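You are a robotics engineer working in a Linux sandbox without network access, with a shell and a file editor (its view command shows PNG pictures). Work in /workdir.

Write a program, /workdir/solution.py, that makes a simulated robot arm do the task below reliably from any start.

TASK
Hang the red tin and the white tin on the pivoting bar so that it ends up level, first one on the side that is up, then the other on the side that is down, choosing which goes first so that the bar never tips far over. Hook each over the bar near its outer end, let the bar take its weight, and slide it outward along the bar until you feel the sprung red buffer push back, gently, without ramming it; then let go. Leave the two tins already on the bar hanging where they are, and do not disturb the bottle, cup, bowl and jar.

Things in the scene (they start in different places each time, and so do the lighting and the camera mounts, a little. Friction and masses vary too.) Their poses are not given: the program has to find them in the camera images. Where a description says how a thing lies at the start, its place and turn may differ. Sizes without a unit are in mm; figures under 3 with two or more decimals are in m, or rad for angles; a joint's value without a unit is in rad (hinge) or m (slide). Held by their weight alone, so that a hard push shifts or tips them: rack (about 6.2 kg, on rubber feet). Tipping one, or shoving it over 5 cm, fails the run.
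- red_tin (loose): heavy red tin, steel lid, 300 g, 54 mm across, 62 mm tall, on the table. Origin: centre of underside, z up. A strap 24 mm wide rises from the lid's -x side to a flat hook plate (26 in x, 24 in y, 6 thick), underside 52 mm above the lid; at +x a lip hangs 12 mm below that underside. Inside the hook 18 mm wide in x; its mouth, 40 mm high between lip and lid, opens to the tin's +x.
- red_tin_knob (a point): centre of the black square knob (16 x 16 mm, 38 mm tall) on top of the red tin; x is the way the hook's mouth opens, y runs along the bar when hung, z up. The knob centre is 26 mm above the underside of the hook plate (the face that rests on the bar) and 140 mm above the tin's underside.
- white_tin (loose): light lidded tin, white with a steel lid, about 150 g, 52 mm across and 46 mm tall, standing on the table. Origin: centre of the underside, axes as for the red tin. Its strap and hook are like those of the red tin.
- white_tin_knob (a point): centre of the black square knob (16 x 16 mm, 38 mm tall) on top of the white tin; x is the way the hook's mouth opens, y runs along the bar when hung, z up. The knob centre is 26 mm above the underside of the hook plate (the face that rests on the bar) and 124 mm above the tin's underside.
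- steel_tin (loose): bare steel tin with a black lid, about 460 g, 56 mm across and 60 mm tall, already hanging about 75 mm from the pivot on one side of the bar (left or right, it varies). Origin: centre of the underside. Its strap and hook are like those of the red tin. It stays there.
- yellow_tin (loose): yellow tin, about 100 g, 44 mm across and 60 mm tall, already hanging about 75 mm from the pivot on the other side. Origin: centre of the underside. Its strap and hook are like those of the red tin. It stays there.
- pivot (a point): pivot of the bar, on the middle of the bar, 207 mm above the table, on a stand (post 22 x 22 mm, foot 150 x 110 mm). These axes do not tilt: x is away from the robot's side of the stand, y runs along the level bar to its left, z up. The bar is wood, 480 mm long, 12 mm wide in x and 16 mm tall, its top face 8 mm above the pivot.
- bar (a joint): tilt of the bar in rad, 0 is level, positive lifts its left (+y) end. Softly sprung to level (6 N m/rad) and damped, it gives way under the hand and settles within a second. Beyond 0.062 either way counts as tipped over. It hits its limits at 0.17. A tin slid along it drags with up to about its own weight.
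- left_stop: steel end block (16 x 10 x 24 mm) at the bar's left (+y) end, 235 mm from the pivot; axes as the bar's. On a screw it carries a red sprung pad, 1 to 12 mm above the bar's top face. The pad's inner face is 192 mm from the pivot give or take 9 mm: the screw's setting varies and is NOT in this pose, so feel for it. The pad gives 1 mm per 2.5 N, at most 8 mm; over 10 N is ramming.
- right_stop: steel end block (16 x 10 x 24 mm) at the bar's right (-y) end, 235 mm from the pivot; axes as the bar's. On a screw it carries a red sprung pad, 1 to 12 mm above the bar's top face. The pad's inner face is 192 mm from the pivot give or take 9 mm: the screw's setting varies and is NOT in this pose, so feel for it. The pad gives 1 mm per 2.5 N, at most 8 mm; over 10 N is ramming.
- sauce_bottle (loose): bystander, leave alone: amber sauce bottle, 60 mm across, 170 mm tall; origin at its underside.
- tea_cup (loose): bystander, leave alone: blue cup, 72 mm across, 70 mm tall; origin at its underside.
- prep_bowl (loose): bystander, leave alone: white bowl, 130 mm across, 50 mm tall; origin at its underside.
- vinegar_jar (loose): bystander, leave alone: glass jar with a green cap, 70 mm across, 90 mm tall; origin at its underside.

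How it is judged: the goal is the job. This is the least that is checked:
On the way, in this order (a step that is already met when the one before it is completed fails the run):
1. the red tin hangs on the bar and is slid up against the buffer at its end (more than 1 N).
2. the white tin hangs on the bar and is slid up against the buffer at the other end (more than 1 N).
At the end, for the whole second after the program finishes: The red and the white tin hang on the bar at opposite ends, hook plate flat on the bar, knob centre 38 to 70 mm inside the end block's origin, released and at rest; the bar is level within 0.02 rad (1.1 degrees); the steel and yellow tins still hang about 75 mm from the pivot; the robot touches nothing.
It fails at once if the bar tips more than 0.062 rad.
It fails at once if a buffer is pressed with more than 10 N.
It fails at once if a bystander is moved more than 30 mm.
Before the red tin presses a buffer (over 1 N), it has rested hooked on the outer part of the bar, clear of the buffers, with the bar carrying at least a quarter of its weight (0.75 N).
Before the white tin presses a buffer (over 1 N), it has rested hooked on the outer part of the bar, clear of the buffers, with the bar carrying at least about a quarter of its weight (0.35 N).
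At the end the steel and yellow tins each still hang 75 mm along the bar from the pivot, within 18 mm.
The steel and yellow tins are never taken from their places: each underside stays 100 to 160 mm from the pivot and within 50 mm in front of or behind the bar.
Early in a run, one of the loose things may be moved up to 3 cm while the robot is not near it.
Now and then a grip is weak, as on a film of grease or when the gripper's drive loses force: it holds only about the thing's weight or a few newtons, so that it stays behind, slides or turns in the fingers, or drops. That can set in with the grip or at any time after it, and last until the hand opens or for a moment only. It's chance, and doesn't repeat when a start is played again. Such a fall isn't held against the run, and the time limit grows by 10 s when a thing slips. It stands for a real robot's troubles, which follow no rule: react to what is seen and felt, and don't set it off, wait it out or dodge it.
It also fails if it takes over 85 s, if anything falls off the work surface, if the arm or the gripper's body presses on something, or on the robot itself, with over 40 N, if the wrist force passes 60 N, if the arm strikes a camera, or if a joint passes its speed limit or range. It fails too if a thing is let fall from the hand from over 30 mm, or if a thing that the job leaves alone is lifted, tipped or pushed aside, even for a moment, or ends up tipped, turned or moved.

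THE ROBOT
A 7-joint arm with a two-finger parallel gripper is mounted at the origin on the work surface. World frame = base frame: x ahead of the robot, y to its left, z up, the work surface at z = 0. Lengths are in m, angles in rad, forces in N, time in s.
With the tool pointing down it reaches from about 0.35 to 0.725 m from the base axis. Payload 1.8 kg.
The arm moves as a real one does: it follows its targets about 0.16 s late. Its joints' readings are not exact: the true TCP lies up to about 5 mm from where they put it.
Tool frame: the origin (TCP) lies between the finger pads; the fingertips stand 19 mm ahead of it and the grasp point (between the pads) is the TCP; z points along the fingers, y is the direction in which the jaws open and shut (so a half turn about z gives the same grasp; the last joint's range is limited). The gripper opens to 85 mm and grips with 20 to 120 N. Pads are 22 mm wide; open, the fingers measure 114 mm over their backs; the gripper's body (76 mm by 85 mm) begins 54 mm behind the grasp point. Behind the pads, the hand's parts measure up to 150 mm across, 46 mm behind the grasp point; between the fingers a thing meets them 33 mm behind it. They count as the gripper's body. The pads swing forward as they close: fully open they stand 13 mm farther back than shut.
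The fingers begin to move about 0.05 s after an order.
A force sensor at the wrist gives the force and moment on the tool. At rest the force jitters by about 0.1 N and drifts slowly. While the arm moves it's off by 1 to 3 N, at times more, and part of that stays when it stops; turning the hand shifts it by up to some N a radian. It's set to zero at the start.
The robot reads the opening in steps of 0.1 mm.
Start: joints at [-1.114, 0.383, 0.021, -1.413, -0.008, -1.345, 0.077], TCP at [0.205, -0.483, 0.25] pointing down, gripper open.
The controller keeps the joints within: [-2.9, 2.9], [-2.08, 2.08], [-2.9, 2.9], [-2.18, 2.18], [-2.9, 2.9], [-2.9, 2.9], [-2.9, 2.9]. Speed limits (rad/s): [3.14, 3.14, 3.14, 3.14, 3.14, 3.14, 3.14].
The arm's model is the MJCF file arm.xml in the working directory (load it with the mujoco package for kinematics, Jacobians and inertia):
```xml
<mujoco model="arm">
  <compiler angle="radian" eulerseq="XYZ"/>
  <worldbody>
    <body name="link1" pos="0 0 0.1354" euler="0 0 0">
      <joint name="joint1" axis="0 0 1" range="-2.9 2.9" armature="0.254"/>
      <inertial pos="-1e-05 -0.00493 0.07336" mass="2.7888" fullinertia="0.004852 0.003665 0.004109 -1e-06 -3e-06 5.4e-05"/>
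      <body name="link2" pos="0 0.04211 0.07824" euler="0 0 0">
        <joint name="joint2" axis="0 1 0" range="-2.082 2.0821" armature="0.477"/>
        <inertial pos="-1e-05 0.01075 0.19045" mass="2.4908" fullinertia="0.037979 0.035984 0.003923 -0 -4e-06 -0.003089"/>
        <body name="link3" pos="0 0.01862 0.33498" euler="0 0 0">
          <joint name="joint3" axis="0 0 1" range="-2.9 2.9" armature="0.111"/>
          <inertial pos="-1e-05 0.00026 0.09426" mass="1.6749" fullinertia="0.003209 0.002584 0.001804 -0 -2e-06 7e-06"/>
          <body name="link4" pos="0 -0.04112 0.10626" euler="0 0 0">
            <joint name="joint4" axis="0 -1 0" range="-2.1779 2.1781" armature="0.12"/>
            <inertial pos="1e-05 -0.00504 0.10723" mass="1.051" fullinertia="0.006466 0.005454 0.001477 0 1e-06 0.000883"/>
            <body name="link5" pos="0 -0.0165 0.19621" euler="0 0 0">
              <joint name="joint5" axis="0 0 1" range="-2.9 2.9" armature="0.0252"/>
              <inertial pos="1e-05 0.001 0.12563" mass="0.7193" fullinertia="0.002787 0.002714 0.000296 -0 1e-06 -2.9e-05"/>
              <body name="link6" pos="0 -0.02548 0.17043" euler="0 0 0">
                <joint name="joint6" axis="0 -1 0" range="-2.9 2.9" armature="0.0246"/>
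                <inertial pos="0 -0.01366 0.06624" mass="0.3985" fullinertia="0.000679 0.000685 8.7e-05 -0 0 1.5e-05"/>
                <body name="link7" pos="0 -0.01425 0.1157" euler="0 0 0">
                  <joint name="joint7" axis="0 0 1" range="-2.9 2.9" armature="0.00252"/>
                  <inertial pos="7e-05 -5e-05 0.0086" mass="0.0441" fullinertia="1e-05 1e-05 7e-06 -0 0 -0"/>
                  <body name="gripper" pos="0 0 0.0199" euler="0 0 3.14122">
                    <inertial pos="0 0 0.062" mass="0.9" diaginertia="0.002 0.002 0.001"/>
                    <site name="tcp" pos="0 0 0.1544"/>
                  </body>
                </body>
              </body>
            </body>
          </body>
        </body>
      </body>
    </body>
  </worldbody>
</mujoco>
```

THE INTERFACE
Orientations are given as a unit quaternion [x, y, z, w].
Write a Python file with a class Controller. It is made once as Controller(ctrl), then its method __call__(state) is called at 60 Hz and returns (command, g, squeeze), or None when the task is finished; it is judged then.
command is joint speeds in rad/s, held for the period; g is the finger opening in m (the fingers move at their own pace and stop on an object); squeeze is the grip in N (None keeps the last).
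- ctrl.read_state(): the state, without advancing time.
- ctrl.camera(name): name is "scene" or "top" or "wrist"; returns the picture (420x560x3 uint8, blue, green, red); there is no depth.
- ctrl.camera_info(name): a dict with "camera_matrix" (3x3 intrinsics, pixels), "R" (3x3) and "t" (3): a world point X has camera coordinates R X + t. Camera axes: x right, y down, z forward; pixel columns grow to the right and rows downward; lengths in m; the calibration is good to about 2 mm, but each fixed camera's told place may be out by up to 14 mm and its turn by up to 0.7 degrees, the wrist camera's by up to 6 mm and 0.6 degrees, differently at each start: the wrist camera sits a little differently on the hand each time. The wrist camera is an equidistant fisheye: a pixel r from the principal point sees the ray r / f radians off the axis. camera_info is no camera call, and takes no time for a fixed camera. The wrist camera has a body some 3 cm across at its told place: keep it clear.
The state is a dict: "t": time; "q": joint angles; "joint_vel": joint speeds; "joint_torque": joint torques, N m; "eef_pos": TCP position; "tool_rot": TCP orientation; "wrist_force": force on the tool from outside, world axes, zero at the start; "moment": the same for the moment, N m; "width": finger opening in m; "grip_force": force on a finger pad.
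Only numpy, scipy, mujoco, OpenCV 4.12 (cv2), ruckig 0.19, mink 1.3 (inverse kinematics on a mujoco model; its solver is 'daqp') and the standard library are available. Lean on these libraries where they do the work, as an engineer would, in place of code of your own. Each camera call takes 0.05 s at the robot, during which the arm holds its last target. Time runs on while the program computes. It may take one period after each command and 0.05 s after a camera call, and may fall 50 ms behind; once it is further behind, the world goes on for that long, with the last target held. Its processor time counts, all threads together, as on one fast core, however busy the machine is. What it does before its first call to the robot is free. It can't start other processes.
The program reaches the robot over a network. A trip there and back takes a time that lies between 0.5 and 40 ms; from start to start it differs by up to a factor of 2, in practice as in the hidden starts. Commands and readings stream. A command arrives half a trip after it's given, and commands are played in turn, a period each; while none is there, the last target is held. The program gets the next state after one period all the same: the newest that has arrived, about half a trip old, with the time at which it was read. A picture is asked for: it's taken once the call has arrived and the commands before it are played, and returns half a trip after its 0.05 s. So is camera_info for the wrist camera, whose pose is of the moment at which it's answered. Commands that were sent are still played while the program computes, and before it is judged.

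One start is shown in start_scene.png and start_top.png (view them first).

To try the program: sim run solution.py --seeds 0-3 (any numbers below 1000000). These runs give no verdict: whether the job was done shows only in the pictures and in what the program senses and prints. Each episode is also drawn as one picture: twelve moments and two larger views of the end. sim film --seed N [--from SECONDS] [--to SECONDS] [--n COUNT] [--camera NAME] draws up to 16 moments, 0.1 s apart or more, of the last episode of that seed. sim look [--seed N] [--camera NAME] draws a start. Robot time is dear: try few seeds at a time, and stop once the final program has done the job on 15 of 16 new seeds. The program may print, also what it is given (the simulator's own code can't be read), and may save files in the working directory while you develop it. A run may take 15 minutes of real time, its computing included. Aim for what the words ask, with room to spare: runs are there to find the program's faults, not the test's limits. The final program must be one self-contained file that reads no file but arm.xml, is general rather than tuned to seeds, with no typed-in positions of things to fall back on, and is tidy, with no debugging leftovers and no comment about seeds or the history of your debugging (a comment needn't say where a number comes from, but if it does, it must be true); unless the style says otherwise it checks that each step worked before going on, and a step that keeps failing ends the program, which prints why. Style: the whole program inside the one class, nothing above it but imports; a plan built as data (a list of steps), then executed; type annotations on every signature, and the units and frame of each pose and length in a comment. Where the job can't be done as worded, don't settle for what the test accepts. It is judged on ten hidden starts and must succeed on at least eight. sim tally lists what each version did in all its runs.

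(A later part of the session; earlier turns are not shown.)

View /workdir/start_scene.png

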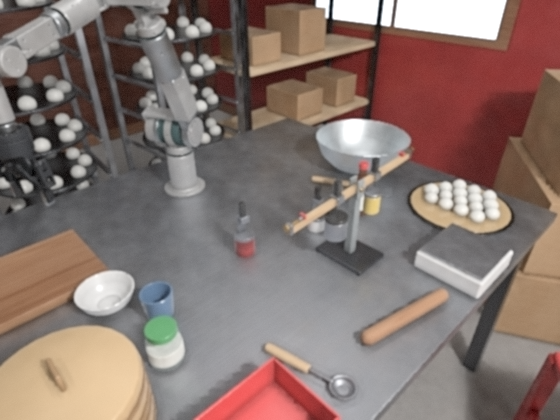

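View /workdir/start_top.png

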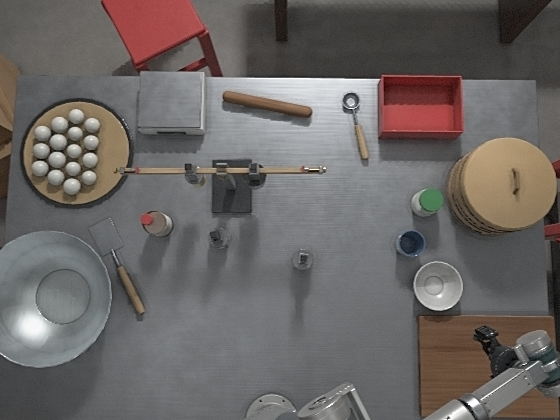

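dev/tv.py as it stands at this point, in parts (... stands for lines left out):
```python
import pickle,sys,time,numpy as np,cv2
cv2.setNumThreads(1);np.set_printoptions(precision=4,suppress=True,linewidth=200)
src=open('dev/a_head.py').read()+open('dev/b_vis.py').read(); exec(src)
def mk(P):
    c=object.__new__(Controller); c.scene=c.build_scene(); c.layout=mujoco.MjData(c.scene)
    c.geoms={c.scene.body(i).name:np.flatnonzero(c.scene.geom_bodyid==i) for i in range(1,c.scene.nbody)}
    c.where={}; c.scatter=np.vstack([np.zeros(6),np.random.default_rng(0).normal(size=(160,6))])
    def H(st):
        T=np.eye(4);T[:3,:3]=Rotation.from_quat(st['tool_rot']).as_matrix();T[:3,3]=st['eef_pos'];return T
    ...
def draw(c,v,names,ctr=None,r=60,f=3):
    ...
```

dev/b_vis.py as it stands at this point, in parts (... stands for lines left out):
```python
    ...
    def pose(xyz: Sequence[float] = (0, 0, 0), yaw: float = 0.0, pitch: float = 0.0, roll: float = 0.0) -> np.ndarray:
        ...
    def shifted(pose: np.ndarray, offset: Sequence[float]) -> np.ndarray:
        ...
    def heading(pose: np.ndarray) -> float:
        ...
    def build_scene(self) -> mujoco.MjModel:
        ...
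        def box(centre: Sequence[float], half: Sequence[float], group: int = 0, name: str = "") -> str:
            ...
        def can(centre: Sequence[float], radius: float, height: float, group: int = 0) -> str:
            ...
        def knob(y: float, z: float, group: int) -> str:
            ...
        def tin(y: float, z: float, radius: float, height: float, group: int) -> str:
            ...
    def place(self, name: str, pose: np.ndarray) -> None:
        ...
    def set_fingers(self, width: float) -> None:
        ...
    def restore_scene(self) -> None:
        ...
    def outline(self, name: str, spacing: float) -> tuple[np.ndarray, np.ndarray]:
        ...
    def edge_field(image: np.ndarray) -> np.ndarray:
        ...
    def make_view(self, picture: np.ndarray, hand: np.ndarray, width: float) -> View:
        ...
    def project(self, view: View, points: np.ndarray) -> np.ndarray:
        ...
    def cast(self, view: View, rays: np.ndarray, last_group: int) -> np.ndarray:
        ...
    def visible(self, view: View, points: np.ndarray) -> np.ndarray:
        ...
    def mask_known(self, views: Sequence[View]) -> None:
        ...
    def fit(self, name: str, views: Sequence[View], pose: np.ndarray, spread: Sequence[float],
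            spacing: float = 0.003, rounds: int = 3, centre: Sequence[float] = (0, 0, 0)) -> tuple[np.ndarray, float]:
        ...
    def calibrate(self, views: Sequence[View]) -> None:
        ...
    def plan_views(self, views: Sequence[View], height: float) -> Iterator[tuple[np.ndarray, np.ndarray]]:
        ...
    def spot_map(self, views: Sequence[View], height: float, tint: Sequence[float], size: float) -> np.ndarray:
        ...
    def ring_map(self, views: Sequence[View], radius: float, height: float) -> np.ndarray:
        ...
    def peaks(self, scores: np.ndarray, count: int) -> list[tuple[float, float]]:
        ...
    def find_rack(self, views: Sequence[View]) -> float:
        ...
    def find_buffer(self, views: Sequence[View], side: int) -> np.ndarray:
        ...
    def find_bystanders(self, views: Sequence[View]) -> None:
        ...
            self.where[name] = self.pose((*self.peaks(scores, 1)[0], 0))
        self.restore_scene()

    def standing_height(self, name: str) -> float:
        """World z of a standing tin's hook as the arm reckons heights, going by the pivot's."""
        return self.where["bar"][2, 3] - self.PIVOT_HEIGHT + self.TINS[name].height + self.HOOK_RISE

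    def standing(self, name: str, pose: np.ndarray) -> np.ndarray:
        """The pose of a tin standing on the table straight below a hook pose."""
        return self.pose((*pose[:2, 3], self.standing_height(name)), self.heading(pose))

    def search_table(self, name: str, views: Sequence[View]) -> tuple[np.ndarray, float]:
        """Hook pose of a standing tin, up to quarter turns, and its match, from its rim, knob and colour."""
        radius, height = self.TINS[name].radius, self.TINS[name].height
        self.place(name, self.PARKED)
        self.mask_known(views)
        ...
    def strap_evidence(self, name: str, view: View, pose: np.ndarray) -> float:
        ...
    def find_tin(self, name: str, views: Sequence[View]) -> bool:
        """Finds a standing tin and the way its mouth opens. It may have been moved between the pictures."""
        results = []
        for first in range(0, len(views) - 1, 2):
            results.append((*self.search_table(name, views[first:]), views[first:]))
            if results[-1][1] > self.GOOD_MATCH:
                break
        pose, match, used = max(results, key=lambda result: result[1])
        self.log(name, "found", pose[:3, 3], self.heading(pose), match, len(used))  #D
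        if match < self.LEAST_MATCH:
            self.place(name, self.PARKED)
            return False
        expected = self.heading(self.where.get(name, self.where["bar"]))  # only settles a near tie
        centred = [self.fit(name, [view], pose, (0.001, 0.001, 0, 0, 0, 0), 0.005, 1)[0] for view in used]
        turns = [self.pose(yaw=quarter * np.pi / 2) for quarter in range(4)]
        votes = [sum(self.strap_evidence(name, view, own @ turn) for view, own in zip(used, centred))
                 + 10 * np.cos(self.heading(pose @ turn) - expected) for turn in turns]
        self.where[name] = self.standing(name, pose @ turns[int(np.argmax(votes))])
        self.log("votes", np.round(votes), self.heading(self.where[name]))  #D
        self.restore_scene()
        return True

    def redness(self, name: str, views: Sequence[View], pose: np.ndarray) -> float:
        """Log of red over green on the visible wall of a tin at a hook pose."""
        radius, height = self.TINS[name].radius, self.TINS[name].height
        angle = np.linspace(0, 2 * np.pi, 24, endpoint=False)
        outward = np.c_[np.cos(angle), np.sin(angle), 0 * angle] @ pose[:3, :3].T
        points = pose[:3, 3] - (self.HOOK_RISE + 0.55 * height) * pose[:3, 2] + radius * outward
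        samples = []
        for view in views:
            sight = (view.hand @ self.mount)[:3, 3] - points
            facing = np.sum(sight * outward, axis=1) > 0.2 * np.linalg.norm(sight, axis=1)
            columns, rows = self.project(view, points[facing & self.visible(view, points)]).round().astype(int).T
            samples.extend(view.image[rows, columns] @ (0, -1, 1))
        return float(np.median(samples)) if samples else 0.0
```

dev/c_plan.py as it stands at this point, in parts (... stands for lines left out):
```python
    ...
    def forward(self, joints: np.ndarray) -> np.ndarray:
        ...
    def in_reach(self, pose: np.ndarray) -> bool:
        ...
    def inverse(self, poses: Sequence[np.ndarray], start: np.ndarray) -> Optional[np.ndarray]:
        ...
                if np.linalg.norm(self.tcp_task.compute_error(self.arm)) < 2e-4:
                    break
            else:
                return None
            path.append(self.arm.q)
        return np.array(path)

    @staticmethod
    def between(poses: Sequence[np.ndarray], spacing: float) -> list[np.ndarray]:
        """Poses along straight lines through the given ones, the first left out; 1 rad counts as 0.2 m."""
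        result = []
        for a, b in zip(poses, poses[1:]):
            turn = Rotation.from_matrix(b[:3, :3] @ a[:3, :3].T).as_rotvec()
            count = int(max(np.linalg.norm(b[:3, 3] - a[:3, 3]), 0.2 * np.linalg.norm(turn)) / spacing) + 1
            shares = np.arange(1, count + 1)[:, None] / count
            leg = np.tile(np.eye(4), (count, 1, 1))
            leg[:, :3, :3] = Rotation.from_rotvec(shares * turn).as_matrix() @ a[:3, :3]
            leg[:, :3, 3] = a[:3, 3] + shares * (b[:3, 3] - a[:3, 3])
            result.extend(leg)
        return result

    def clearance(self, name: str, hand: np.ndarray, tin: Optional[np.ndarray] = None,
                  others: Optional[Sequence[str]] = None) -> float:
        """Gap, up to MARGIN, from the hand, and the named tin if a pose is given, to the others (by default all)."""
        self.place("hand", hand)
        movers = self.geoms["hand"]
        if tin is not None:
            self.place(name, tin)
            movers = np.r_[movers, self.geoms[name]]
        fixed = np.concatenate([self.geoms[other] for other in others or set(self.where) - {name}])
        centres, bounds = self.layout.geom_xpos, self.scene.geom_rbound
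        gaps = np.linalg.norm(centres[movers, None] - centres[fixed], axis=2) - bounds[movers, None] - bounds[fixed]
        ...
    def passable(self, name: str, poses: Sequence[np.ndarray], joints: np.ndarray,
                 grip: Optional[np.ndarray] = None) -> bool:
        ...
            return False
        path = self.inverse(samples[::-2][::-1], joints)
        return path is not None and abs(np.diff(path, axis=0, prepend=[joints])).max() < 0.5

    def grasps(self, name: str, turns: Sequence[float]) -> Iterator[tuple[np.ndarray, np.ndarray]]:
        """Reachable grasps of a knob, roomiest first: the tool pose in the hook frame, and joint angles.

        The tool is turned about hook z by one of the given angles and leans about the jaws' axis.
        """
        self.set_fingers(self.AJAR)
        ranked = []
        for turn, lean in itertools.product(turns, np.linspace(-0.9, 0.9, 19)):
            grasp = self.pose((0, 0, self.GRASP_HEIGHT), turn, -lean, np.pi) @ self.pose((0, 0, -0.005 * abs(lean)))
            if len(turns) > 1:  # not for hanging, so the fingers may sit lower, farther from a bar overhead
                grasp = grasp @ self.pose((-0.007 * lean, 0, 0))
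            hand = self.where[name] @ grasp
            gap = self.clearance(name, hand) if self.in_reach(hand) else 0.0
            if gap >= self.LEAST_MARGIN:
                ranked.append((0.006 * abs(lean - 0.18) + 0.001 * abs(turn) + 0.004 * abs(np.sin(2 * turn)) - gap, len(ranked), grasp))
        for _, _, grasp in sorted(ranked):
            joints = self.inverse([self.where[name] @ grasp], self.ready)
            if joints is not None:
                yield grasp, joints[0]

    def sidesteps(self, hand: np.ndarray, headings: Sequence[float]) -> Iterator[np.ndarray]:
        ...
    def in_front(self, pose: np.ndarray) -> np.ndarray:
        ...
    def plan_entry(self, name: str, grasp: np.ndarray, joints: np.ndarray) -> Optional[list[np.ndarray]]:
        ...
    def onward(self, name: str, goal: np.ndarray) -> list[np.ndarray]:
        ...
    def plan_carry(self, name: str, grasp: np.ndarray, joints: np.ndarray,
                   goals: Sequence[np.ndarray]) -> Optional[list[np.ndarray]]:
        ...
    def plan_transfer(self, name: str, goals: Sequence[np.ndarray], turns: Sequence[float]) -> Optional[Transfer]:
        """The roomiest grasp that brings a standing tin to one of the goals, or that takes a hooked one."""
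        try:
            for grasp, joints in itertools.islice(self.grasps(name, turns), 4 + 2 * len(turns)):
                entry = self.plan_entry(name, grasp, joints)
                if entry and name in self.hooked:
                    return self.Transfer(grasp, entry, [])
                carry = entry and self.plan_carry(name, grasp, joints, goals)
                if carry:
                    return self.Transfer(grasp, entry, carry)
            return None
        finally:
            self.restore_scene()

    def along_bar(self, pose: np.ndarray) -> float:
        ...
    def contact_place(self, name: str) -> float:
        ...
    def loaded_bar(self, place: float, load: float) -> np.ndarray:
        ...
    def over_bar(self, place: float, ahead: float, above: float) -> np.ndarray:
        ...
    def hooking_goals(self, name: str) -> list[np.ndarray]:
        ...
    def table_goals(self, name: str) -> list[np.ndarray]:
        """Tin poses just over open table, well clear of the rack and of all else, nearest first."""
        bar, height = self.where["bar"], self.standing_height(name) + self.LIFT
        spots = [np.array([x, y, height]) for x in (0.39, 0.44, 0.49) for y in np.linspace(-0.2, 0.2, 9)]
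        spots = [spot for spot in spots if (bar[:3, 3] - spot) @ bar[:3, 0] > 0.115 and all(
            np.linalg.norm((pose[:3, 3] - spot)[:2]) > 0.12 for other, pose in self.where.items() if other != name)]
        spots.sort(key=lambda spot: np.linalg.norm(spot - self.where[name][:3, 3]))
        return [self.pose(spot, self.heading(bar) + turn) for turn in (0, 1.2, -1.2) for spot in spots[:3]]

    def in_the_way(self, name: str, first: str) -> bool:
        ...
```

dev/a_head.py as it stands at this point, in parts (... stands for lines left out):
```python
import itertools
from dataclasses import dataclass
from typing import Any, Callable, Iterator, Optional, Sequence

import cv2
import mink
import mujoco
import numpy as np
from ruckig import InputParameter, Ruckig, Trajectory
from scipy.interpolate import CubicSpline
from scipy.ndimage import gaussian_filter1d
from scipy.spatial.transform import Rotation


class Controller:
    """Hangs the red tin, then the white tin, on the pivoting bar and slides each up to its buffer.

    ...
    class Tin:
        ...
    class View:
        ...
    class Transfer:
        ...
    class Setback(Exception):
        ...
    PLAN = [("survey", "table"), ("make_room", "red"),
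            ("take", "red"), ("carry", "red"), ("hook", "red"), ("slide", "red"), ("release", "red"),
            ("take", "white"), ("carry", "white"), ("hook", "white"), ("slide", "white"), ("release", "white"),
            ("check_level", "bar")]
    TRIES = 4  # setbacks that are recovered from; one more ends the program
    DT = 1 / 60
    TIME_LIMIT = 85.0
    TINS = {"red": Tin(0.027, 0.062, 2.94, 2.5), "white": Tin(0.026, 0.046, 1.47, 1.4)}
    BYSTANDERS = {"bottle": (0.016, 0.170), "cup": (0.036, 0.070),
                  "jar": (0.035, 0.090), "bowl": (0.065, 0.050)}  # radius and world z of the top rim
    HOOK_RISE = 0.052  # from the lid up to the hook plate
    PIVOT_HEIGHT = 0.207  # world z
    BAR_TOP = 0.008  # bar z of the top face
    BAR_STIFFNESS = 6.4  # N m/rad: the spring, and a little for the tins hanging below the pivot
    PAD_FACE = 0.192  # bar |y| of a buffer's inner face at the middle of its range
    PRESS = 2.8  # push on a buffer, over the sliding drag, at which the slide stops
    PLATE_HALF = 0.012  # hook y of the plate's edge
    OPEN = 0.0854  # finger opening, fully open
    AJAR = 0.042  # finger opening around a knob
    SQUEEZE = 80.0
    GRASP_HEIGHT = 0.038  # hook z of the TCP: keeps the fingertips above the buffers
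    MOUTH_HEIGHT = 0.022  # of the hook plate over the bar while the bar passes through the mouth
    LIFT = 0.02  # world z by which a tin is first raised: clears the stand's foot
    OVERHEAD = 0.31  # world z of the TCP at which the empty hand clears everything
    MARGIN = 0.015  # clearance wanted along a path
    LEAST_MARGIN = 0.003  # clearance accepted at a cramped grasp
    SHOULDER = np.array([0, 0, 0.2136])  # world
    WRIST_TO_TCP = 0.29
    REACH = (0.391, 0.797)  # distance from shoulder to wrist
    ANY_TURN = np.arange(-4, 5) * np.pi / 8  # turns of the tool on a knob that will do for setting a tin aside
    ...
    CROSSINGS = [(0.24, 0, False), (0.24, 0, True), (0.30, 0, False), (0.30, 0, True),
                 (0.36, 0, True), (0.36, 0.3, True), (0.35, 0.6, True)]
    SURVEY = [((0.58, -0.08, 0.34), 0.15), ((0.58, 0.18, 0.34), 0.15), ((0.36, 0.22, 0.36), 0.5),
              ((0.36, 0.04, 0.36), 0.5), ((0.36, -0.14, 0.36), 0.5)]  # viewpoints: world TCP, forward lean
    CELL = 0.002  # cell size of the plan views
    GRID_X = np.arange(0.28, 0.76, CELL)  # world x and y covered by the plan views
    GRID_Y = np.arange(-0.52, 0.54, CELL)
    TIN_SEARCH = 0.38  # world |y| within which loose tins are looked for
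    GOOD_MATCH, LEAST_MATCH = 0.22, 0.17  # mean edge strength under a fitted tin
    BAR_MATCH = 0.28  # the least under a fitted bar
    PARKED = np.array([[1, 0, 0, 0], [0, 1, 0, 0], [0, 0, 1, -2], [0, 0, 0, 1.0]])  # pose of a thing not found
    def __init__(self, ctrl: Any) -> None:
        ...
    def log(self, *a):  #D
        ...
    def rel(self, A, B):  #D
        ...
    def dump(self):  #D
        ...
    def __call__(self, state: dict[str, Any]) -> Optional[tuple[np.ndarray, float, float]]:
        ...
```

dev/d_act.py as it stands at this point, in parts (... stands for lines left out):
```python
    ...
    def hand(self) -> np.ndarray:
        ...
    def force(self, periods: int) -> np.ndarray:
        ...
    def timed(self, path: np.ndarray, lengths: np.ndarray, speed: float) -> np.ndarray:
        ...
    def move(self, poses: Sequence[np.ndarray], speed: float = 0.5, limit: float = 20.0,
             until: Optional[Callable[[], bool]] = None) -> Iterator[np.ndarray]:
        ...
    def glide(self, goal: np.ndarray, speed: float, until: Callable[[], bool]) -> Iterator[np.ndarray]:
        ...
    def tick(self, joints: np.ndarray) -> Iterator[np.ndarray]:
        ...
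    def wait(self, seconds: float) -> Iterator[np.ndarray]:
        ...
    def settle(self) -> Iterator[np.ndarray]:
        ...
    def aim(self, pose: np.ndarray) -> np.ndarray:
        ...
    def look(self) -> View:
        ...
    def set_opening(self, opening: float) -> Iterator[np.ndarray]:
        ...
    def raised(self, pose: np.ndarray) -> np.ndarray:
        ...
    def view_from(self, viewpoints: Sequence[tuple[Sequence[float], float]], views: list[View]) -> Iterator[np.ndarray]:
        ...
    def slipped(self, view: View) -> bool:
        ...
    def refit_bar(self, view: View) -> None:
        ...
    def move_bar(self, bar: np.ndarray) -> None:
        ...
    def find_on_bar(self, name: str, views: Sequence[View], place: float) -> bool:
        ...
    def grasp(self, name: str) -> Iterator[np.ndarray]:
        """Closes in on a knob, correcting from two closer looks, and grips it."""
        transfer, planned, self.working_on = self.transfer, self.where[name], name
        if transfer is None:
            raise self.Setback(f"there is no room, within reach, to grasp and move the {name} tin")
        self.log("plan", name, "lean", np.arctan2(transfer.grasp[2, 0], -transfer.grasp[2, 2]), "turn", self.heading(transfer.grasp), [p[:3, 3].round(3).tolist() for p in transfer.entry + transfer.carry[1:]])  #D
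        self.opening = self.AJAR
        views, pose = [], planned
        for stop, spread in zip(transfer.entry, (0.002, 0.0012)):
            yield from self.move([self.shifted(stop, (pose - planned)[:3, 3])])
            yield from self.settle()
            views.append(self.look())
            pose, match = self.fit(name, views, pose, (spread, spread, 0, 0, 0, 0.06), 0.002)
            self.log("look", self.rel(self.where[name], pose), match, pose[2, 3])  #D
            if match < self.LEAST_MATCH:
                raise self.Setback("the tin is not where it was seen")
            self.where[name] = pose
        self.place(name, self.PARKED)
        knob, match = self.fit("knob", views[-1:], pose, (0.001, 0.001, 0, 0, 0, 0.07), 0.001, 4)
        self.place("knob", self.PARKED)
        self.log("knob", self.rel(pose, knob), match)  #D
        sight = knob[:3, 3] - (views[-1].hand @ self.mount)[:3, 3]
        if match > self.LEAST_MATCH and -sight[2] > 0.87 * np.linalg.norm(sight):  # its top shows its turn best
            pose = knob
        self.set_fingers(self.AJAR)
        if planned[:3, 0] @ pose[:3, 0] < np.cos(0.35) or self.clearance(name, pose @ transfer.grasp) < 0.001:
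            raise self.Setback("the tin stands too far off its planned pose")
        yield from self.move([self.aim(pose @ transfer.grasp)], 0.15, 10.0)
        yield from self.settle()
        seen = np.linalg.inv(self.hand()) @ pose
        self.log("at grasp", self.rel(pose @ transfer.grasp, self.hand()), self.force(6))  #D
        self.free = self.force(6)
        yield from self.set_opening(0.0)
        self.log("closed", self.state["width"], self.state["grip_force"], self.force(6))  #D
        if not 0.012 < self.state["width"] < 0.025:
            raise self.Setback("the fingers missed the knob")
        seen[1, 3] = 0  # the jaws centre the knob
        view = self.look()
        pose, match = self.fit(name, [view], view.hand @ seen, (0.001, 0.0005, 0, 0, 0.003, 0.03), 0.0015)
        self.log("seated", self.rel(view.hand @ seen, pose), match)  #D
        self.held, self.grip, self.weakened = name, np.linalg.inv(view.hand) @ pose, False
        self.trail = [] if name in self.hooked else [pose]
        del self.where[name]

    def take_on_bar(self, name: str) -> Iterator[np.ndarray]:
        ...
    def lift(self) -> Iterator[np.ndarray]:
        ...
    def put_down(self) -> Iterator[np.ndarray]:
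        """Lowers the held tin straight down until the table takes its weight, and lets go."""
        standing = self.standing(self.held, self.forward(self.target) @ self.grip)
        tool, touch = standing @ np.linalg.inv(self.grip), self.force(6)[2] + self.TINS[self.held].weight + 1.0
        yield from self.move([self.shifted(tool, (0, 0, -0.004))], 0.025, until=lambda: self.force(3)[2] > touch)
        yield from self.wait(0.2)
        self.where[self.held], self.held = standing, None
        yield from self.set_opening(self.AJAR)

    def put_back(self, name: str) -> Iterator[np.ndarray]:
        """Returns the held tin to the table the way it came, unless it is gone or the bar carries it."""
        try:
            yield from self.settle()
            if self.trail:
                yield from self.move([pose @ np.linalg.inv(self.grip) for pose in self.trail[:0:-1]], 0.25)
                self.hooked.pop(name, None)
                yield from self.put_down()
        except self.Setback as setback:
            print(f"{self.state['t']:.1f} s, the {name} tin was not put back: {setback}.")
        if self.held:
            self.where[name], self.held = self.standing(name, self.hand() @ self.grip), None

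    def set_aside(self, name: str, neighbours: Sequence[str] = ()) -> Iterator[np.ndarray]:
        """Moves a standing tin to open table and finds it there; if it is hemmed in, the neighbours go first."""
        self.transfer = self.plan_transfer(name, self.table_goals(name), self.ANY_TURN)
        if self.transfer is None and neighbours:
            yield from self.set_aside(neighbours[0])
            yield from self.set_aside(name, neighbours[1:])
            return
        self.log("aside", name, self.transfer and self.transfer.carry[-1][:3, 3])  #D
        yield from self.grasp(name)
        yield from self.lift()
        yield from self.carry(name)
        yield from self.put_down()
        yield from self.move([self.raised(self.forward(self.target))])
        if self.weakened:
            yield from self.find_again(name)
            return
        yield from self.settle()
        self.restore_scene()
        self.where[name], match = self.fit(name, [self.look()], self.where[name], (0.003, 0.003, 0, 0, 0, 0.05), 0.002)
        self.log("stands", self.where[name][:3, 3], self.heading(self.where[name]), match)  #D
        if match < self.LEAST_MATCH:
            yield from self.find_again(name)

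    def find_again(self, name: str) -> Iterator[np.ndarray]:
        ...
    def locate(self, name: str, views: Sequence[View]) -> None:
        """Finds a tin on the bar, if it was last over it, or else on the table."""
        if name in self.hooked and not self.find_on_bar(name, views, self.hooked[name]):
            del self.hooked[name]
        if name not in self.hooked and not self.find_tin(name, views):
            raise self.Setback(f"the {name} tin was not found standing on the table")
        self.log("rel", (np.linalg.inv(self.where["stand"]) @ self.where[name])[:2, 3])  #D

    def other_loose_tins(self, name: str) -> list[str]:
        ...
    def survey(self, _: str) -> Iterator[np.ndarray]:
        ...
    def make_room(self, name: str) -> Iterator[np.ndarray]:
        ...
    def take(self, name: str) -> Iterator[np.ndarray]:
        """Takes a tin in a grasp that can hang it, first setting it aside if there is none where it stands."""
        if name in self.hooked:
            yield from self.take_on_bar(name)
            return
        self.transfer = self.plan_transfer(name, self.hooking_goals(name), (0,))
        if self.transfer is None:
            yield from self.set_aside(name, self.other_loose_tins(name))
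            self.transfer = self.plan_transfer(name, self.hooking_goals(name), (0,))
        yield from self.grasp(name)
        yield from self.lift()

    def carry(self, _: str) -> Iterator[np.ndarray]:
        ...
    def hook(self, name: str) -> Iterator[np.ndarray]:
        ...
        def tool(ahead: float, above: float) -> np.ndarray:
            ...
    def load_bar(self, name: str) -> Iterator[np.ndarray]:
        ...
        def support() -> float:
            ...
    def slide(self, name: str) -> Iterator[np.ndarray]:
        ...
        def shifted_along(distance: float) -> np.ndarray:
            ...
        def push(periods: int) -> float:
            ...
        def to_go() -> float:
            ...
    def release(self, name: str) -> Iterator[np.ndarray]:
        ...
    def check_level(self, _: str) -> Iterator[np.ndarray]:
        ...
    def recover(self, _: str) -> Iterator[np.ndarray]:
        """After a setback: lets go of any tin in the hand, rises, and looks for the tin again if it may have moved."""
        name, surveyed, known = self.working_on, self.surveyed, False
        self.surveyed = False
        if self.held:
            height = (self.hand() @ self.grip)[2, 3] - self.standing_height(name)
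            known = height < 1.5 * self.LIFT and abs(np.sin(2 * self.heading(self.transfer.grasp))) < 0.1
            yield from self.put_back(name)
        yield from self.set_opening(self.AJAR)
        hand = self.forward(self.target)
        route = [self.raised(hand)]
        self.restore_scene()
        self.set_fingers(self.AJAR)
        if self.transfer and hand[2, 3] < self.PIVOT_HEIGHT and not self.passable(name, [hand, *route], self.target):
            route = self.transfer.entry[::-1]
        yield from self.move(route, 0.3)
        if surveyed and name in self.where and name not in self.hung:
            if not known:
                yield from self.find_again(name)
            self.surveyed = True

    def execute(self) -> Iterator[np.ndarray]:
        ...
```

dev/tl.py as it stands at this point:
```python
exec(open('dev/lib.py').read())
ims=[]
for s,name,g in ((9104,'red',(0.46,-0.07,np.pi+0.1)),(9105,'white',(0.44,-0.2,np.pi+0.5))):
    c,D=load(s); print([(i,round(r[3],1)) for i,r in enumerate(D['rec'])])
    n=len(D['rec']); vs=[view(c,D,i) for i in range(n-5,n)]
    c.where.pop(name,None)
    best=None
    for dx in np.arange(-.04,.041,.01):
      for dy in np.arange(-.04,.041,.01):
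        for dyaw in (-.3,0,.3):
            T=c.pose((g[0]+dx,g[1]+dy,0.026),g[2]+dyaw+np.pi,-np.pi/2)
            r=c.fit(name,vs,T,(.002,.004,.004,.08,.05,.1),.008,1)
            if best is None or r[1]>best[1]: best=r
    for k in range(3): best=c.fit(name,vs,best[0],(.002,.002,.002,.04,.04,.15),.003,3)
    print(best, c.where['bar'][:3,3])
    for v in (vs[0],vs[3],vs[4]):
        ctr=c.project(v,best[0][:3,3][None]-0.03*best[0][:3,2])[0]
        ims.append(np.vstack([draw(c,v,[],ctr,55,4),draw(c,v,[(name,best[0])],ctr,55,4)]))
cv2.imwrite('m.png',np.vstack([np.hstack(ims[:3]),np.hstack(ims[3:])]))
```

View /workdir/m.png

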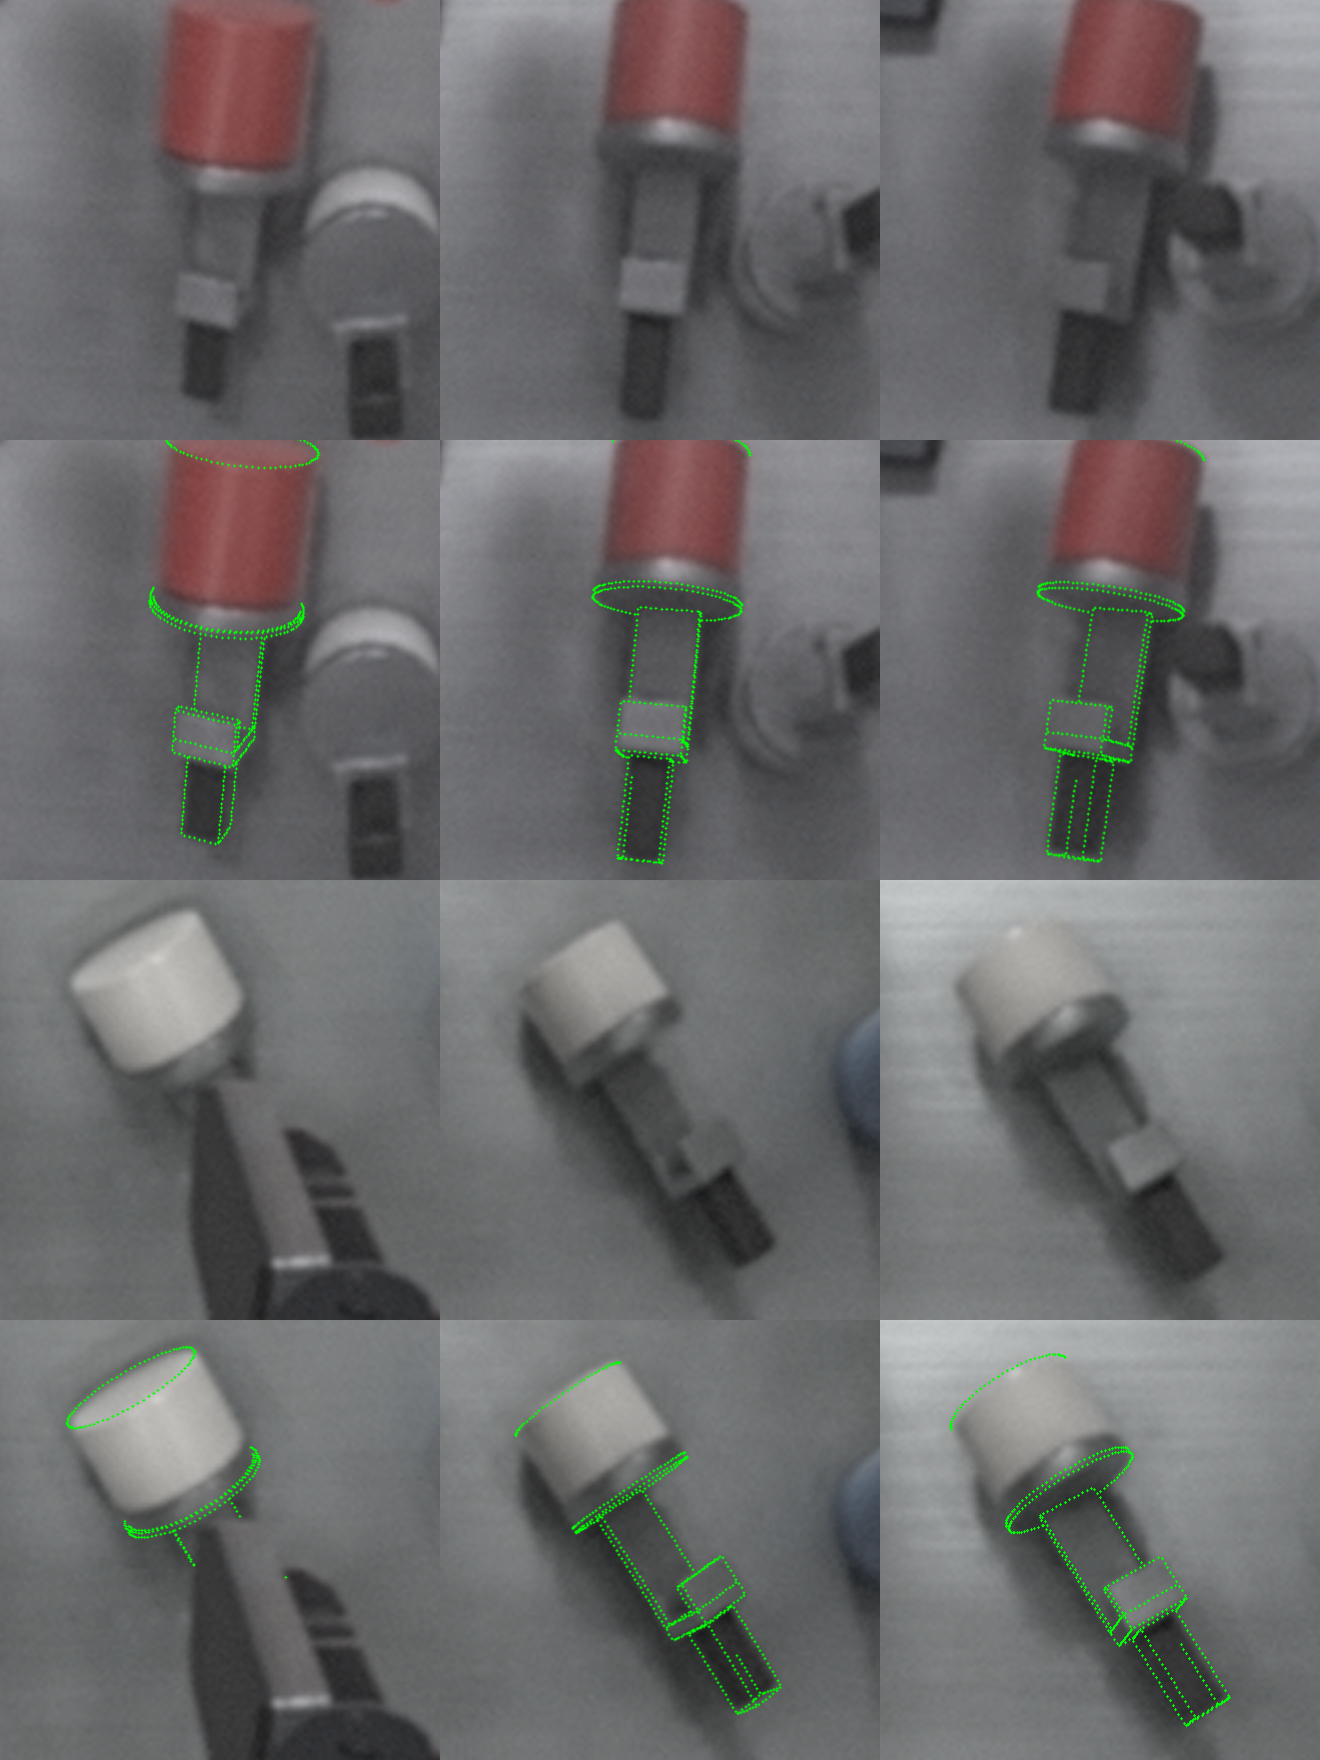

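```bash
cd /workdir; python - <<'P'
def edit(p,pairs):
    s=open(p).read()
    for a,b in pairs:
        assert s.count(a)==1,(p,a,s.count(a))
        s=s.replace(a,b)
    open(p,'w').write(s)
edit('dev/b_vis.py',[
('''    def standing(self, name: str, pose: np.ndarray) -> np.ndarray:
        """The pose of a tin standing on the table straight below a hook pose."""
        return self.pose((*pose[:2, 3], self.standing_height(name)), self.heading(pose))
''','''    @staticmethod
    def toppled(pose: np.ndarray) -> bool:
        """Whether a tin at this pose is nearer to lying than to standing."""
        return bool(pose[2, 2] < 0.7)

    def resting(self, name: str, pose: np.ndarray) -> np.ndarray:
        """The pose of a tin on the table straight below a hook pose: standing, or toppled and rolled mouth up."""
        tin, height = self.TINS[name], self.standing_height(name)
        if not self.toppled(pose):
            return self.pose((*pose[:2, 3], height), self.heading(pose))
        height += tin.radius + 0.001 - tin.height - self.HOOK_RISE
        return self.pose((*pose[:2, 3], height), np.arctan2(-pose[1, 2], -pose[0, 2]), -np.pi / 2)

    @staticmethod
    def level_spread(pose: np.ndarray, shift: float, turn: float) -> np.ndarray:
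        """The spread for fitting a body at a pose that can only shift on the level and turn about the vertical."""
        vertical = abs(pose[2, :3]).round()
        return np.r_[shift * (1 - vertical), turn * vertical]
'''),
('self.where[name] = self.standing(name, pose @ turns','self.where[name] = self.resting(name, pose @ turns'),
('''    def redness(self''','''    def find_toppled(self, name: str, views: Sequence[View]) -> bool:
        """Finds a tin that lies on its side, from the colour of its body and the dark knob beside that."""
        tin = self.TINS[name]
        self.place(name, self.PARKED)
        self.mask_known(views)
        body = self.spot_map(views, 1.3 * tin.radius, (0, -1, 1) if name == "red" else (0, 0.6, 0), 2 * tin.radius)
        knob = self.spot_map(views, tin.radius, (0, 0, -1), 0.018)
        rise = tin.height / 2 + self.HOOK_RISE  # from the middle of the body to the hook
        guesses = []
        for yaw in np.linspace(-np.pi, np.pi, 60, endpoint=False):
            lying = self.pose(yaw=yaw, pitch=-np.pi / 2)
            rows, columns = (rise + 0.026) * lying[:2, 2] / self.CELL
            scores = body + shift(knob, (-rows, -columns), order=0)
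            row, column = np.unravel_index(scores.argmax(), scores.shape)
            middle = self.shifted(lying, (self.GRID_X[row], self.GRID_Y[column], 0))
            guesses.append((scores.max(), yaw, self.resting(name, middle @ self.pose((0, 0, rise)))))
        fits = [self.fit(name, views, guess, (0, 0.003, 0.004, 0.06, 0, 0.15), 0.005) for *_, guess in sorted(guesses)[-4:]]
        pose, match = max(fits, key=lambda result: result[1])
        self.log(name, "toppled", pose[:3, 3], np.arctan2(pose[1, 2], pose[0, 2]), "roll", pose[2, 1], match)  #D
        self.place(name, self.PARKED)
        if match > self.GOOD_MATCH:
            self.where[name] = self.resting(name, pose)
            self.restore_scene()
        return match > self.GOOD_MATCH

    def redness(self'''),
])
edit('dev/a_head.py',[('import gaussian_filter1d','import gaussian_filter1d, shift')])
s=open('dev/b_vis.py').read().replace('pose: np.ndarray, shift: float, turn: float','pose: np.ndarray, distance: float, turn: float').replace('np.r_[shift * (1 - vertical)','np.r_[distance * (1 - vertical)');open('dev/b_vis.py','w').write(s)
edit('dev/c_plan.py',[
('''            gap = self.clearance(name, hand) if self.in_reach(hand) else 0.0
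''','''            gap = self.clearance(name, hand) if self.in_reach(hand) and hand[2, 2] < -0.58 else 0.0
'''),
('''The tool is turned about hook z by one of the given angles and leans about the jaws' axis.''',
 '''The tool is turned about hook z by one of the given angles, leans about the jaws' axis, and points down.'''),
('brings a standing tin to one of the goals, or that takes a hooked one','brings a tin from the table to one of the goals, or that takes a hooked one'),
])
edit('dev/d_act.py',[
('''        for stop, spread in zip(transfer.entry, (0.002, 0.0012)):
''','''        for stop, spread in zip(transfer.entry, (0.002, 0.0012)):
'''),
('''            pose, match = self.fit(name, views, pose, (spread, spread, 0, 0, 0, 0.06), 0.002)
            self.log("look", self.rel(self.where[name], pose), match, pose[2, 3])  #D
            if match < self.LEAST_MATCH:
                raise self.Setback("the tin is not where it was seen")
            self.where[name] = pose
''','''            seen, match = self.fit(name, views, pose, self.level_spread(pose, spread, 0.06), 0.002)
            self.log("look", self.rel(self.where[name], seen), match, seen[2, 3])  #D
            if match > self.LEAST_MATCH:
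                self.where[name] = pose = seen
            elif stop is transfer.entry[-1]:  # from overhead a leaning hand may hide the tin
                raise self.Setback("the tin is not where it was seen")
'''),
('pose, (0.001, 0.001, 0, 0, 0, 0.07), 0.001, 4)','pose, self.level_spread(pose, 0.001, 0.07), 0.001, 4)'),
('and -sight[2] > 0.87 * np.linalg.norm(sight)','and -sight @ pose[:3, 2] > 0.87 * np.linalg.norm(sight)'),
('planned[:3, 0] @ pose[:3, 0]','planned[:3, 1] @ pose[:3, 1]'),
('''        standing = self.standing(self.held, self.forward(self.target) @ self.grip)
        tool, touch = standing @''','''        resting = self.resting(self.held, self.forward(self.target) @ self.grip)
        tool, touch = resting @'''),
('self.held = standing, None','self.held = resting, None'),
('self.standing(name, self.hand() @ self.grip), None','self.resting(name, self.hand() @ self.grip), None'),
('''        """Moves a standing tin to open table and finds it there; if it is hemmed in, the neighbours go first."""
        self.transfer = self.plan_transfer(name, self.table_goals(name), self.ANY_TURN)
''','''        """Stands a tin on open table and finds it there; if it is hemmed in, the neighbours go first."""
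        toppled = self.toppled(self.where[name])
        self.transfer = self.plan_transfer(name, self.table_goals(name), (0, np.pi) if toppled else self.ANY_TURN)
'''),
('''        if self.weakened:
            yield from self.find_again(name)''','''        if self.weakened or toppled:
            yield from self.find_again(name)'''),
('''        if name not in self.hooked and not self.find_tin(name, views):
            raise self.Setback(f"the {name} tin was not found standing on the table")''',
'''        if not (name in self.hooked or self.find_tin(name, views) or self.find_toppled(name, views)):
            raise self.Setback(f"the {name} tin was not found")'''),
('''        self.transfer = self.plan_transfer(name, self.hooking_goals(name), (0,))
        if self.transfer is None:
            yield from self.set_aside(name, self.other''','''        standing = not self.toppled(self.where[name])
        self.transfer = self.plan_transfer(name, self.hooking_goals(name), (0,)) if standing else None
        if self.transfer is None:
            yield from self.set_aside(name, self.other'''),
('first setting it aside if there is none where it stands.','first standing it on open table if there is none as it is.'),
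('''            height = (self.hand() @ self.grip)[2, 3] - self.standing_height(name)
''','''            tin = self.hand() @ self.grip
            height = tin[2, 3] - self.resting(name, tin)[2, 3]
'''),
])
P
cat > dev/tl.py <<'P'
exec(open('dev/lib.py').read())
for s,name,sets in ((9104,'red',([9,10,11],[10,11],range(12,17),range(22,27))),(9105,'white',([27,28,29],[28,29],range(30,35)))):
    c,D=load(s); c.state['t']=0
    for idx in sets:
        vs=[view(c,D,i) for i in idx]
        t=time.process_time(); ok=c.find_toppled(name,vs); print(ok,time.process_time()-t)
    c.side={'red':-1 if s==9104 else 1}; c.side['white']=-c.side['red']
    t=time.process_time(); tr=c.plan_transfer(name,c.table_goals(name),(0,np.pi)); print(time.process_time()-t)
    if tr: print(tr.grasp,[p[:3,3] for p in tr.entry+tr.carry], c.heading(tr.carry[-1]))
    else:
        c.where.pop('white'); tr=c.plan_transfer(name,c.table_goals(name),(0,np.pi)); print('without',tr and tr.grasp)
for s in (104,105,41,27,100,101):
    c,D=load(s); c.state['t']=0; vs=[view(c,D,i) for i in (2,3,4)]; c.where=dict(D['rec'][5][4]); c.restore_scene()
    for n in ('red','white'): c.find_toppled(n,vs); c.restore_scene()
P
python dev/tl.py
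```

```text
0.0 red toppled [ 0.4192 -0.0506  0.0287] 3.0147 roll -0.1684 0.3954
True 0.24703781400000002
0.0 red toppled [ 0.419  -0.051   0.0287] 3.0094 roll -0.1409 0.394
True 0.20468785699999992
0.0 red toppled [ 0.4191 -0.0505  0.0288] 3.0283 roll -0.199 0.3798
True 0.6228476300000001
0.0 red toppled [ 0.4187 -0.0503  0.029 ] 3.0269 roll -0.2177 0.3815
True 0.7772210519999998
0.01190632299999983
without None
0.0 white toppled [ 0.6903 -0.28    0.0268] 1.6399 roll 0.5405 0.0308
False 0.4520301400000002
0.0 white toppled [ 0.6899 -0.2806  0.0272] 1.6298 roll 0.4686 0.0247
False 0.2839993750000005
0.0 white toppled [0.6873 0.501  0.0274] -2.9889 roll 0.0543 0.1389
False 0.4871881130000002
0.08028175799999993
[[ 0.8253 -0.      0.5646 -0.0052]
 [ 0.     -1.     -0.      0.    ]
 [ 0.5646  0.     -0.8253  0.0381]
 [ 0.      0.      0.      1.    ]] [array([ 0.5769, -0.1228,  0.31  ]), array([ 0.5769, -0.1228,  0.1565]), array([ 0.6071, -0.1224,  0.1184]), array([ 0.5821, -0.1227,  0.1184]), array([ 0.5821, -0.1227,  0.2399]), array([ 0.49, -0.1 ,  0.24]), array([ 0.49  , -0.1   ,  0.1184])] 1.2106269365142435
0.0 red toppled [0.585  0.5019 0.0281] 2.2579 roll 0.3524 0.0799
0.0 white toppled [0.585  0.5013 0.0271] 2.2845 roll 0.4263 0.0839
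0.0 red toppled [0.5834 0.4981 0.0279] 2.3262 roll 0.483 0.0697
0.0 white toppled [0.6872 0.502  0.0276] -3.0118 roll -0.1048 0.1772
0.0 red toppled [ 0.7079 -0.2279  0.0269] 2.1557 roll 0.3011 0.0054
0.0 white toppled [0.701  0.4686 0.0264] 0.5 roll -0.2188 0.0697
0.0 red toppled [0.5828 0.4875 0.0305] 2.5271 roll 0.4454 0.0348
0.0 white toppled [0.6916 0.4928 0.0288] -2.942 roll 0.0929 0.185
0.0 red toppled [0.6848 0.4952 0.0299] -0.0869 roll -0.3517 0.1218
0.0 white toppled [0.6941 0.498  0.029 ] -3.019 roll -0.0998 0.1721
0.0 red toppled [0.7012 0.4817 0.0288] 0.3379 roll -0.1006 0.0469
0.0 white toppled [0.6876 0.4998 0.0283] -3.027 roll -0.0452 0.1693
```

```bash
cd /workdir; cat > dev/ed.py <<'P'
def edit(p,pairs):
    s=open(p).read()
    for a,b in pairs:
        assert s.count(a)==1,(p,a,s.count(a))
        s=s.replace(a,b)
    open(p,'w').write(s)
P
python - <<'P'
exec(open('dev/ed.py').read())
edit('dev/b_vis.py',[
("scores = body + shift(knob, (-rows, -columns), order=0)","scores = np.minimum(body, shift(knob, (-rows, -columns), order=0)) * (abs(self.GRID_Y) < self.TIN_SEARCH)"),
])
edit('dev/c_plan.py',[
('''        ranked = []
        for turn, lean in itertools.product(turns, np.linspace(-0.9, 0.9, 19)):
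''','''        ranked = []
        leans = np.linspace(-1.6, 1.6, 17) if self.toppled(self.where[name]) else np.linspace(-0.9, 0.9, 19)
        for turn, lean in itertools.product(turns, leans):
'''),
('''        return [self.pose(spot, self.heading(bar) + turn) for turn in (0, 1.2, -1.2) for spot in spots[:3]]
''','''        if self.toppled(self.where[name]):  # the hand ends up far out on the mouth's side: turn that to mid-table
            return [self.pose(spot, -np.copysign(turn, spot[1])) for spot in spots for turn in (0, 1.0, 1.5)]
        return [self.pose(spot, self.heading(bar) + turn) for turn in (0, 1.2, -1.2) for spot in spots[:3]]
'''),
])
P
cat > dev/tl.py <<'P'
exec(open('dev/lib.py').read())
for s,name,sets in ((9104,'red',([9,10,11],[10,11],range(12,17),)),(9105,'white',([27,28,29],[28,29],range(30,35)))):
    c,D=load(s); c.state['t']=0
    for idx in sets:
        vs=[view(c,D,i) for i in idx]
        t=time.process_time(); ok=c.find_toppled(name,vs); print(ok,time.process_time()-t)
    t=time.process_time(); tr=c.plan_transfer(name,c.table_goals(name),(0,np.pi)); print(time.process_time()-t)
    if tr: print(tr.grasp,[p[:3,3] for p in tr.entry+tr.carry], c.heading(tr.carry[-1]))
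rng=np.random.default_rng(0);n=ok=0
for s in (104,105,41,27,100,101,102,4):
    c,D=load(s); c.state['t']=0; view(c,D,5)
    c.where.pop('red'); c.place('red',c.PARKED); out=''
    for k in range(8):
        bar=c.where['bar']; body=(bar@(rng.uniform(-.16,-.06),rng.uniform(-.22,.22),0,1))[:3]; yaw=rng.normal()*(.5 if k<6 else 2)
        c.where['white']=c.resting('white',c.pose(body,yaw,-np.pi/2)@c.pose((0,0,.075))); c.restore_scene()
        if c.clearance('white',c.PARKED,c.where['white'])<.002: continue
        t=time.process_time(); tr=c.plan_transfer('white',c.table_goals('white'),(0,np.pi)); t=time.process_time()-t
        n+=1;ok+=bool(tr); print(s,c.where['white'][:2,3],'%.1f'%yaw,'%.1fs'%t,tr and ('lean %.1f turn %.1f'%(np.arccos(-tr.grasp[2,2]),tr.grasp[1,1]),tr.carry[-1][:2,3],round(c.heading(tr.carry[-1]),1)))
print(ok,n)
P
python dev/tl.py
```

```text
0.0 red toppled [ 0.4192 -0.0506  0.0287] 3.0147 roll -0.1684 0.3954
True 0.255854394
0.0 red toppled [ 0.4191 -0.0507  0.0286] 3.0095 roll -0.1507 0.3953
True 0.22029489000000013
0.0 red toppled [ 0.4187 -0.0505  0.029 ] 3.0271 roll -0.1932 0.3799
True 0.608826243
0.024943159000000215
0.0 white toppled [0.3236 0.4313 0.0274] 2.0551 roll -0.0581 0.1116
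False 0.32500625500000035
0.0 white toppled [ 0.7449 -0.2977  0.0277] 0.7889 roll 0.4435 0.0756
False 0.19334067899999985
0.0 white toppled [ 0.4476 -0.1986  0.0275] -2.6042 roll 0.173 0.323
True 0.5475263880000001
0.2878562859999998
[[-0.6967  0.     -0.7174  0.0068]
 [ 0.      1.      0.     -0.    ]
 [ 0.7174  0.     -0.6967  0.0368]
 [ 0.      0.      0.      1.    ]] [array([ 0.416 , -0.2175,  0.31  ]), array([ 0.416 , -0.2175,  0.0742]), array([ 0.4476, -0.1986,  0.0474]), array([ 0.4476, -0.1986,  0.0474]), array([ 0.4476, -0.1986,  0.2712]), array([ 0.44, -0.2 ,  0.24]), array([ 0.44  , -0.2   ,  0.1184])] 1.0
104 [ 0.4361 -0.0353] 0.3 0.1s ('lean 1.6 turn -1.0', array([ 0.44, -0.05]), 1.5)
104 [0.3956 0.2187] 0.2 0.1s ('lean 1.4 turn -1.0', array([0.39, 0.2 ]), -1.5)
104 [0.454  0.2155] -0.4 0.1s ('lean 1.2 turn 1.0', array([0.44, 0.2 ]), -1.5)
104 [0.4859 0.2226] 0.0 0.1s ('lean 1.4 turn -1.0', array([0.49, 0.2 ]), -1.5)
104 [ 0.4579 -0.0735] -0.6 0.1s ('lean 1.4 turn -1.0', array([ 0.44, -0.05]), 1.5)
104 [0.4134 0.2642] -0.2 0.1s ('lean 1.2 turn 1.0', array([0.39, 0.2 ]), -1.5)
104 [0.4079 0.0776] -0.3 0.1s ('lean 1.6 turn -1.0', array([0.39, 0.1 ]), -1.5)
104 [0.4166 0.1202] 0.7 0.1s ('lean 1.6 turn -1.0', array([0.44, 0.1 ]), -1.5)
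105 [0.4984 0.1101] 0.1 0.1s ('lean 1.4 turn -1.0', array([0.49, 0.1 ]), -1.5)
105 [0.4532 0.1788] 0.4 0.1s ('lean 1.4 turn -1.0', array([0.44, 0.2 ]), -1.5)
105 [0.4567 0.016 ] 0.8 0.1s ('lean 1.4 turn -1.0', array([ 0.44, -0.  ]), -1.5)
105 [ 0.4712 -0.0728] 0.5 0.1s ('lean 1.2 turn -1.0', array([ 0.49, -0.05]), 1.5)
105 [ 0.6194 -0.0307] 3.9 0.0s None
41 [0.3497 0.2492] 0.2 0.1s ('lean 1.6 turn -1.0', array([0.39, 0.2 ]), -1.5)
41 [0.3662 0.259 ] 0.3 0.1s ('lean 1.6 turn -1.0', array([0.39, 0.2 ]), -1.5)
41 [ 0.4043 -0.0496] 0.2 0.1s ('lean 1.6 turn -1.0', array([ 0.39, -0.05]), 1.5)
41 [0.4491 0.0304] -0.3 0.1s ('lean 1.4 turn -1.0', array([0.44, 0.05]), -1.5)
41 [ 0.434  -0.0691] 0.9 0.1s ('lean 1.2 turn -1.0', array([ 0.44, -0.05]), 1.5)
41 [0.4212 0.0434] -0.1 0.1s ('lean 1.6 turn -1.0', array([0.44, 0.05]), -1.5)
41 [0.4079 0.24  ] 1.3 0.1s ('lean 1.2 turn -1.0', array([0.39, 0.2 ]), -1.5)
41 [0.4192 0.1002] 1.4 0.1s ('lean 0.8 turn -1.0', array([0.44, 0.1 ]), -1.0)
27 [0.4102 0.0439] 0.9 0.1s ('lean 1.6 turn -1.0', array([0.39, 0.05]), -1.5)
27 [0.4446 0.0645] 0.5 0.1s ('lean 1.6 turn -1.0', array([0.44, 0.05]), -1.5)
27 [0.411  0.0706] 0.3 0.1s ('lean 1.6 turn -1.0', array([0.39, 0.05]), -1.5)
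27 [0.4347 0.0339] 0.8 0.1s ('lean 1.4 turn -1.0', array([0.44, 0.05]), -1.5)
27 [0.3633 0.1221] -0.9 0.1s ('lean 1.6 turn -1.0', array([0.39, 0.1 ]), -1.5)
27 [ 0.5281 -0.3192] 2.1 0.0s None
100 [0.5564 0.1234] -0.7 0.2s ('lean 1.0 turn 1.0', array([0.49, 0.1 ]), -1.0)
100 [0.4828 0.0403] 0.5 0.1s ('lean 1.4 turn -1.0', array([0.49, 0.05]), -1.5)
100 [ 0.4698 -0.0709] 0.4 0.1s ('lean 1.4 turn -1.0', array([ 0.49, -0.05]), 1.5)
100 [0.4503 0.0519] 0.1 0.1s ('lean 1.6 turn -1.0', array([0.44, 0.05]), -1.5)
100 [ 0.5591 -0.176 ] 2.3 0.0s None
101 [0.4459 0.1815] -0.4 0.2s ('lean 1.2 turn 1.0', array([0.44, 0.2 ]), -1.5)
101 [ 0.4384 -0.1203] 0.1 0.1s ('lean 1.4 turn -1.0', array([ 0.44, -0.1 ]), 1.5)
101 [0.4828 0.1573] -0.5 0.1s ('lean 1.2 turn -1.0', array([0.49, 0.15]), -1.5)
101 [ 0.4681 -0.1014] 0.7 0.1s ('lean 1.2 turn -1.0', array([ 0.49, -0.1 ]), 1.5)
101 [0.4955 0.1374] 0.7 0.1s ('lean 1.2 turn -1.0', array([0.49, 0.15]), -1.5)
101 [ 0.4579 -0.1094] 0.7 0.2s ('lean 0.8 turn 1.0', array([ 0.44, -0.1 ]), 1.0)
102 [0.3893 0.2844] -0.2 0.1s ('lean 1.2 turn 1.0', array([0.39, 0.2 ]), -1.0)
102 [ 0.4551 -0.0604] -0.4 0.1s ('lean 1.4 turn -1.0', array([ 0.44, -0.05]), 1.5)
102 [0.3881 0.193 ] 0.0 0.1s ('lean 1.6 turn -1.0', array([0.39, 0.2 ]), -1.5)
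102 [ 0.4538 -0.0642] -0.1 0.1s ('lean 1.4 turn -1.0', array([ 0.44, -0.05]), 1.5)
102 [0.422  0.1035] 0.3 0.1s ('lean 1.6 turn -1.0', array([0.44, 0.1 ]), -1.5)
102 [0.4584 0.0759] -0.5 0.1s ('lean 1.4 turn -1.0', array([0.44, 0.1 ]), -1.5)
102 [0.4724 0.2798] 0.2 0.0s None
4 [0.396  0.2643] 0.5 0.1s ('lean 1.4 turn -1.0', array([0.39, 0.2 ]), -1.5)
4 [0.476  0.3447] -1.0 0.1s ('lean 0.8 turn -1.0', array([0.44, 0.2 ]), -1.5)
4 [0.3842 0.2435] -0.5 0.4s ('lean 0.8 turn -1.0', array([0.39, 0.2 ]), -1.0)
4 [0.3655 0.1022] -0.2 0.0s None
44 49
```

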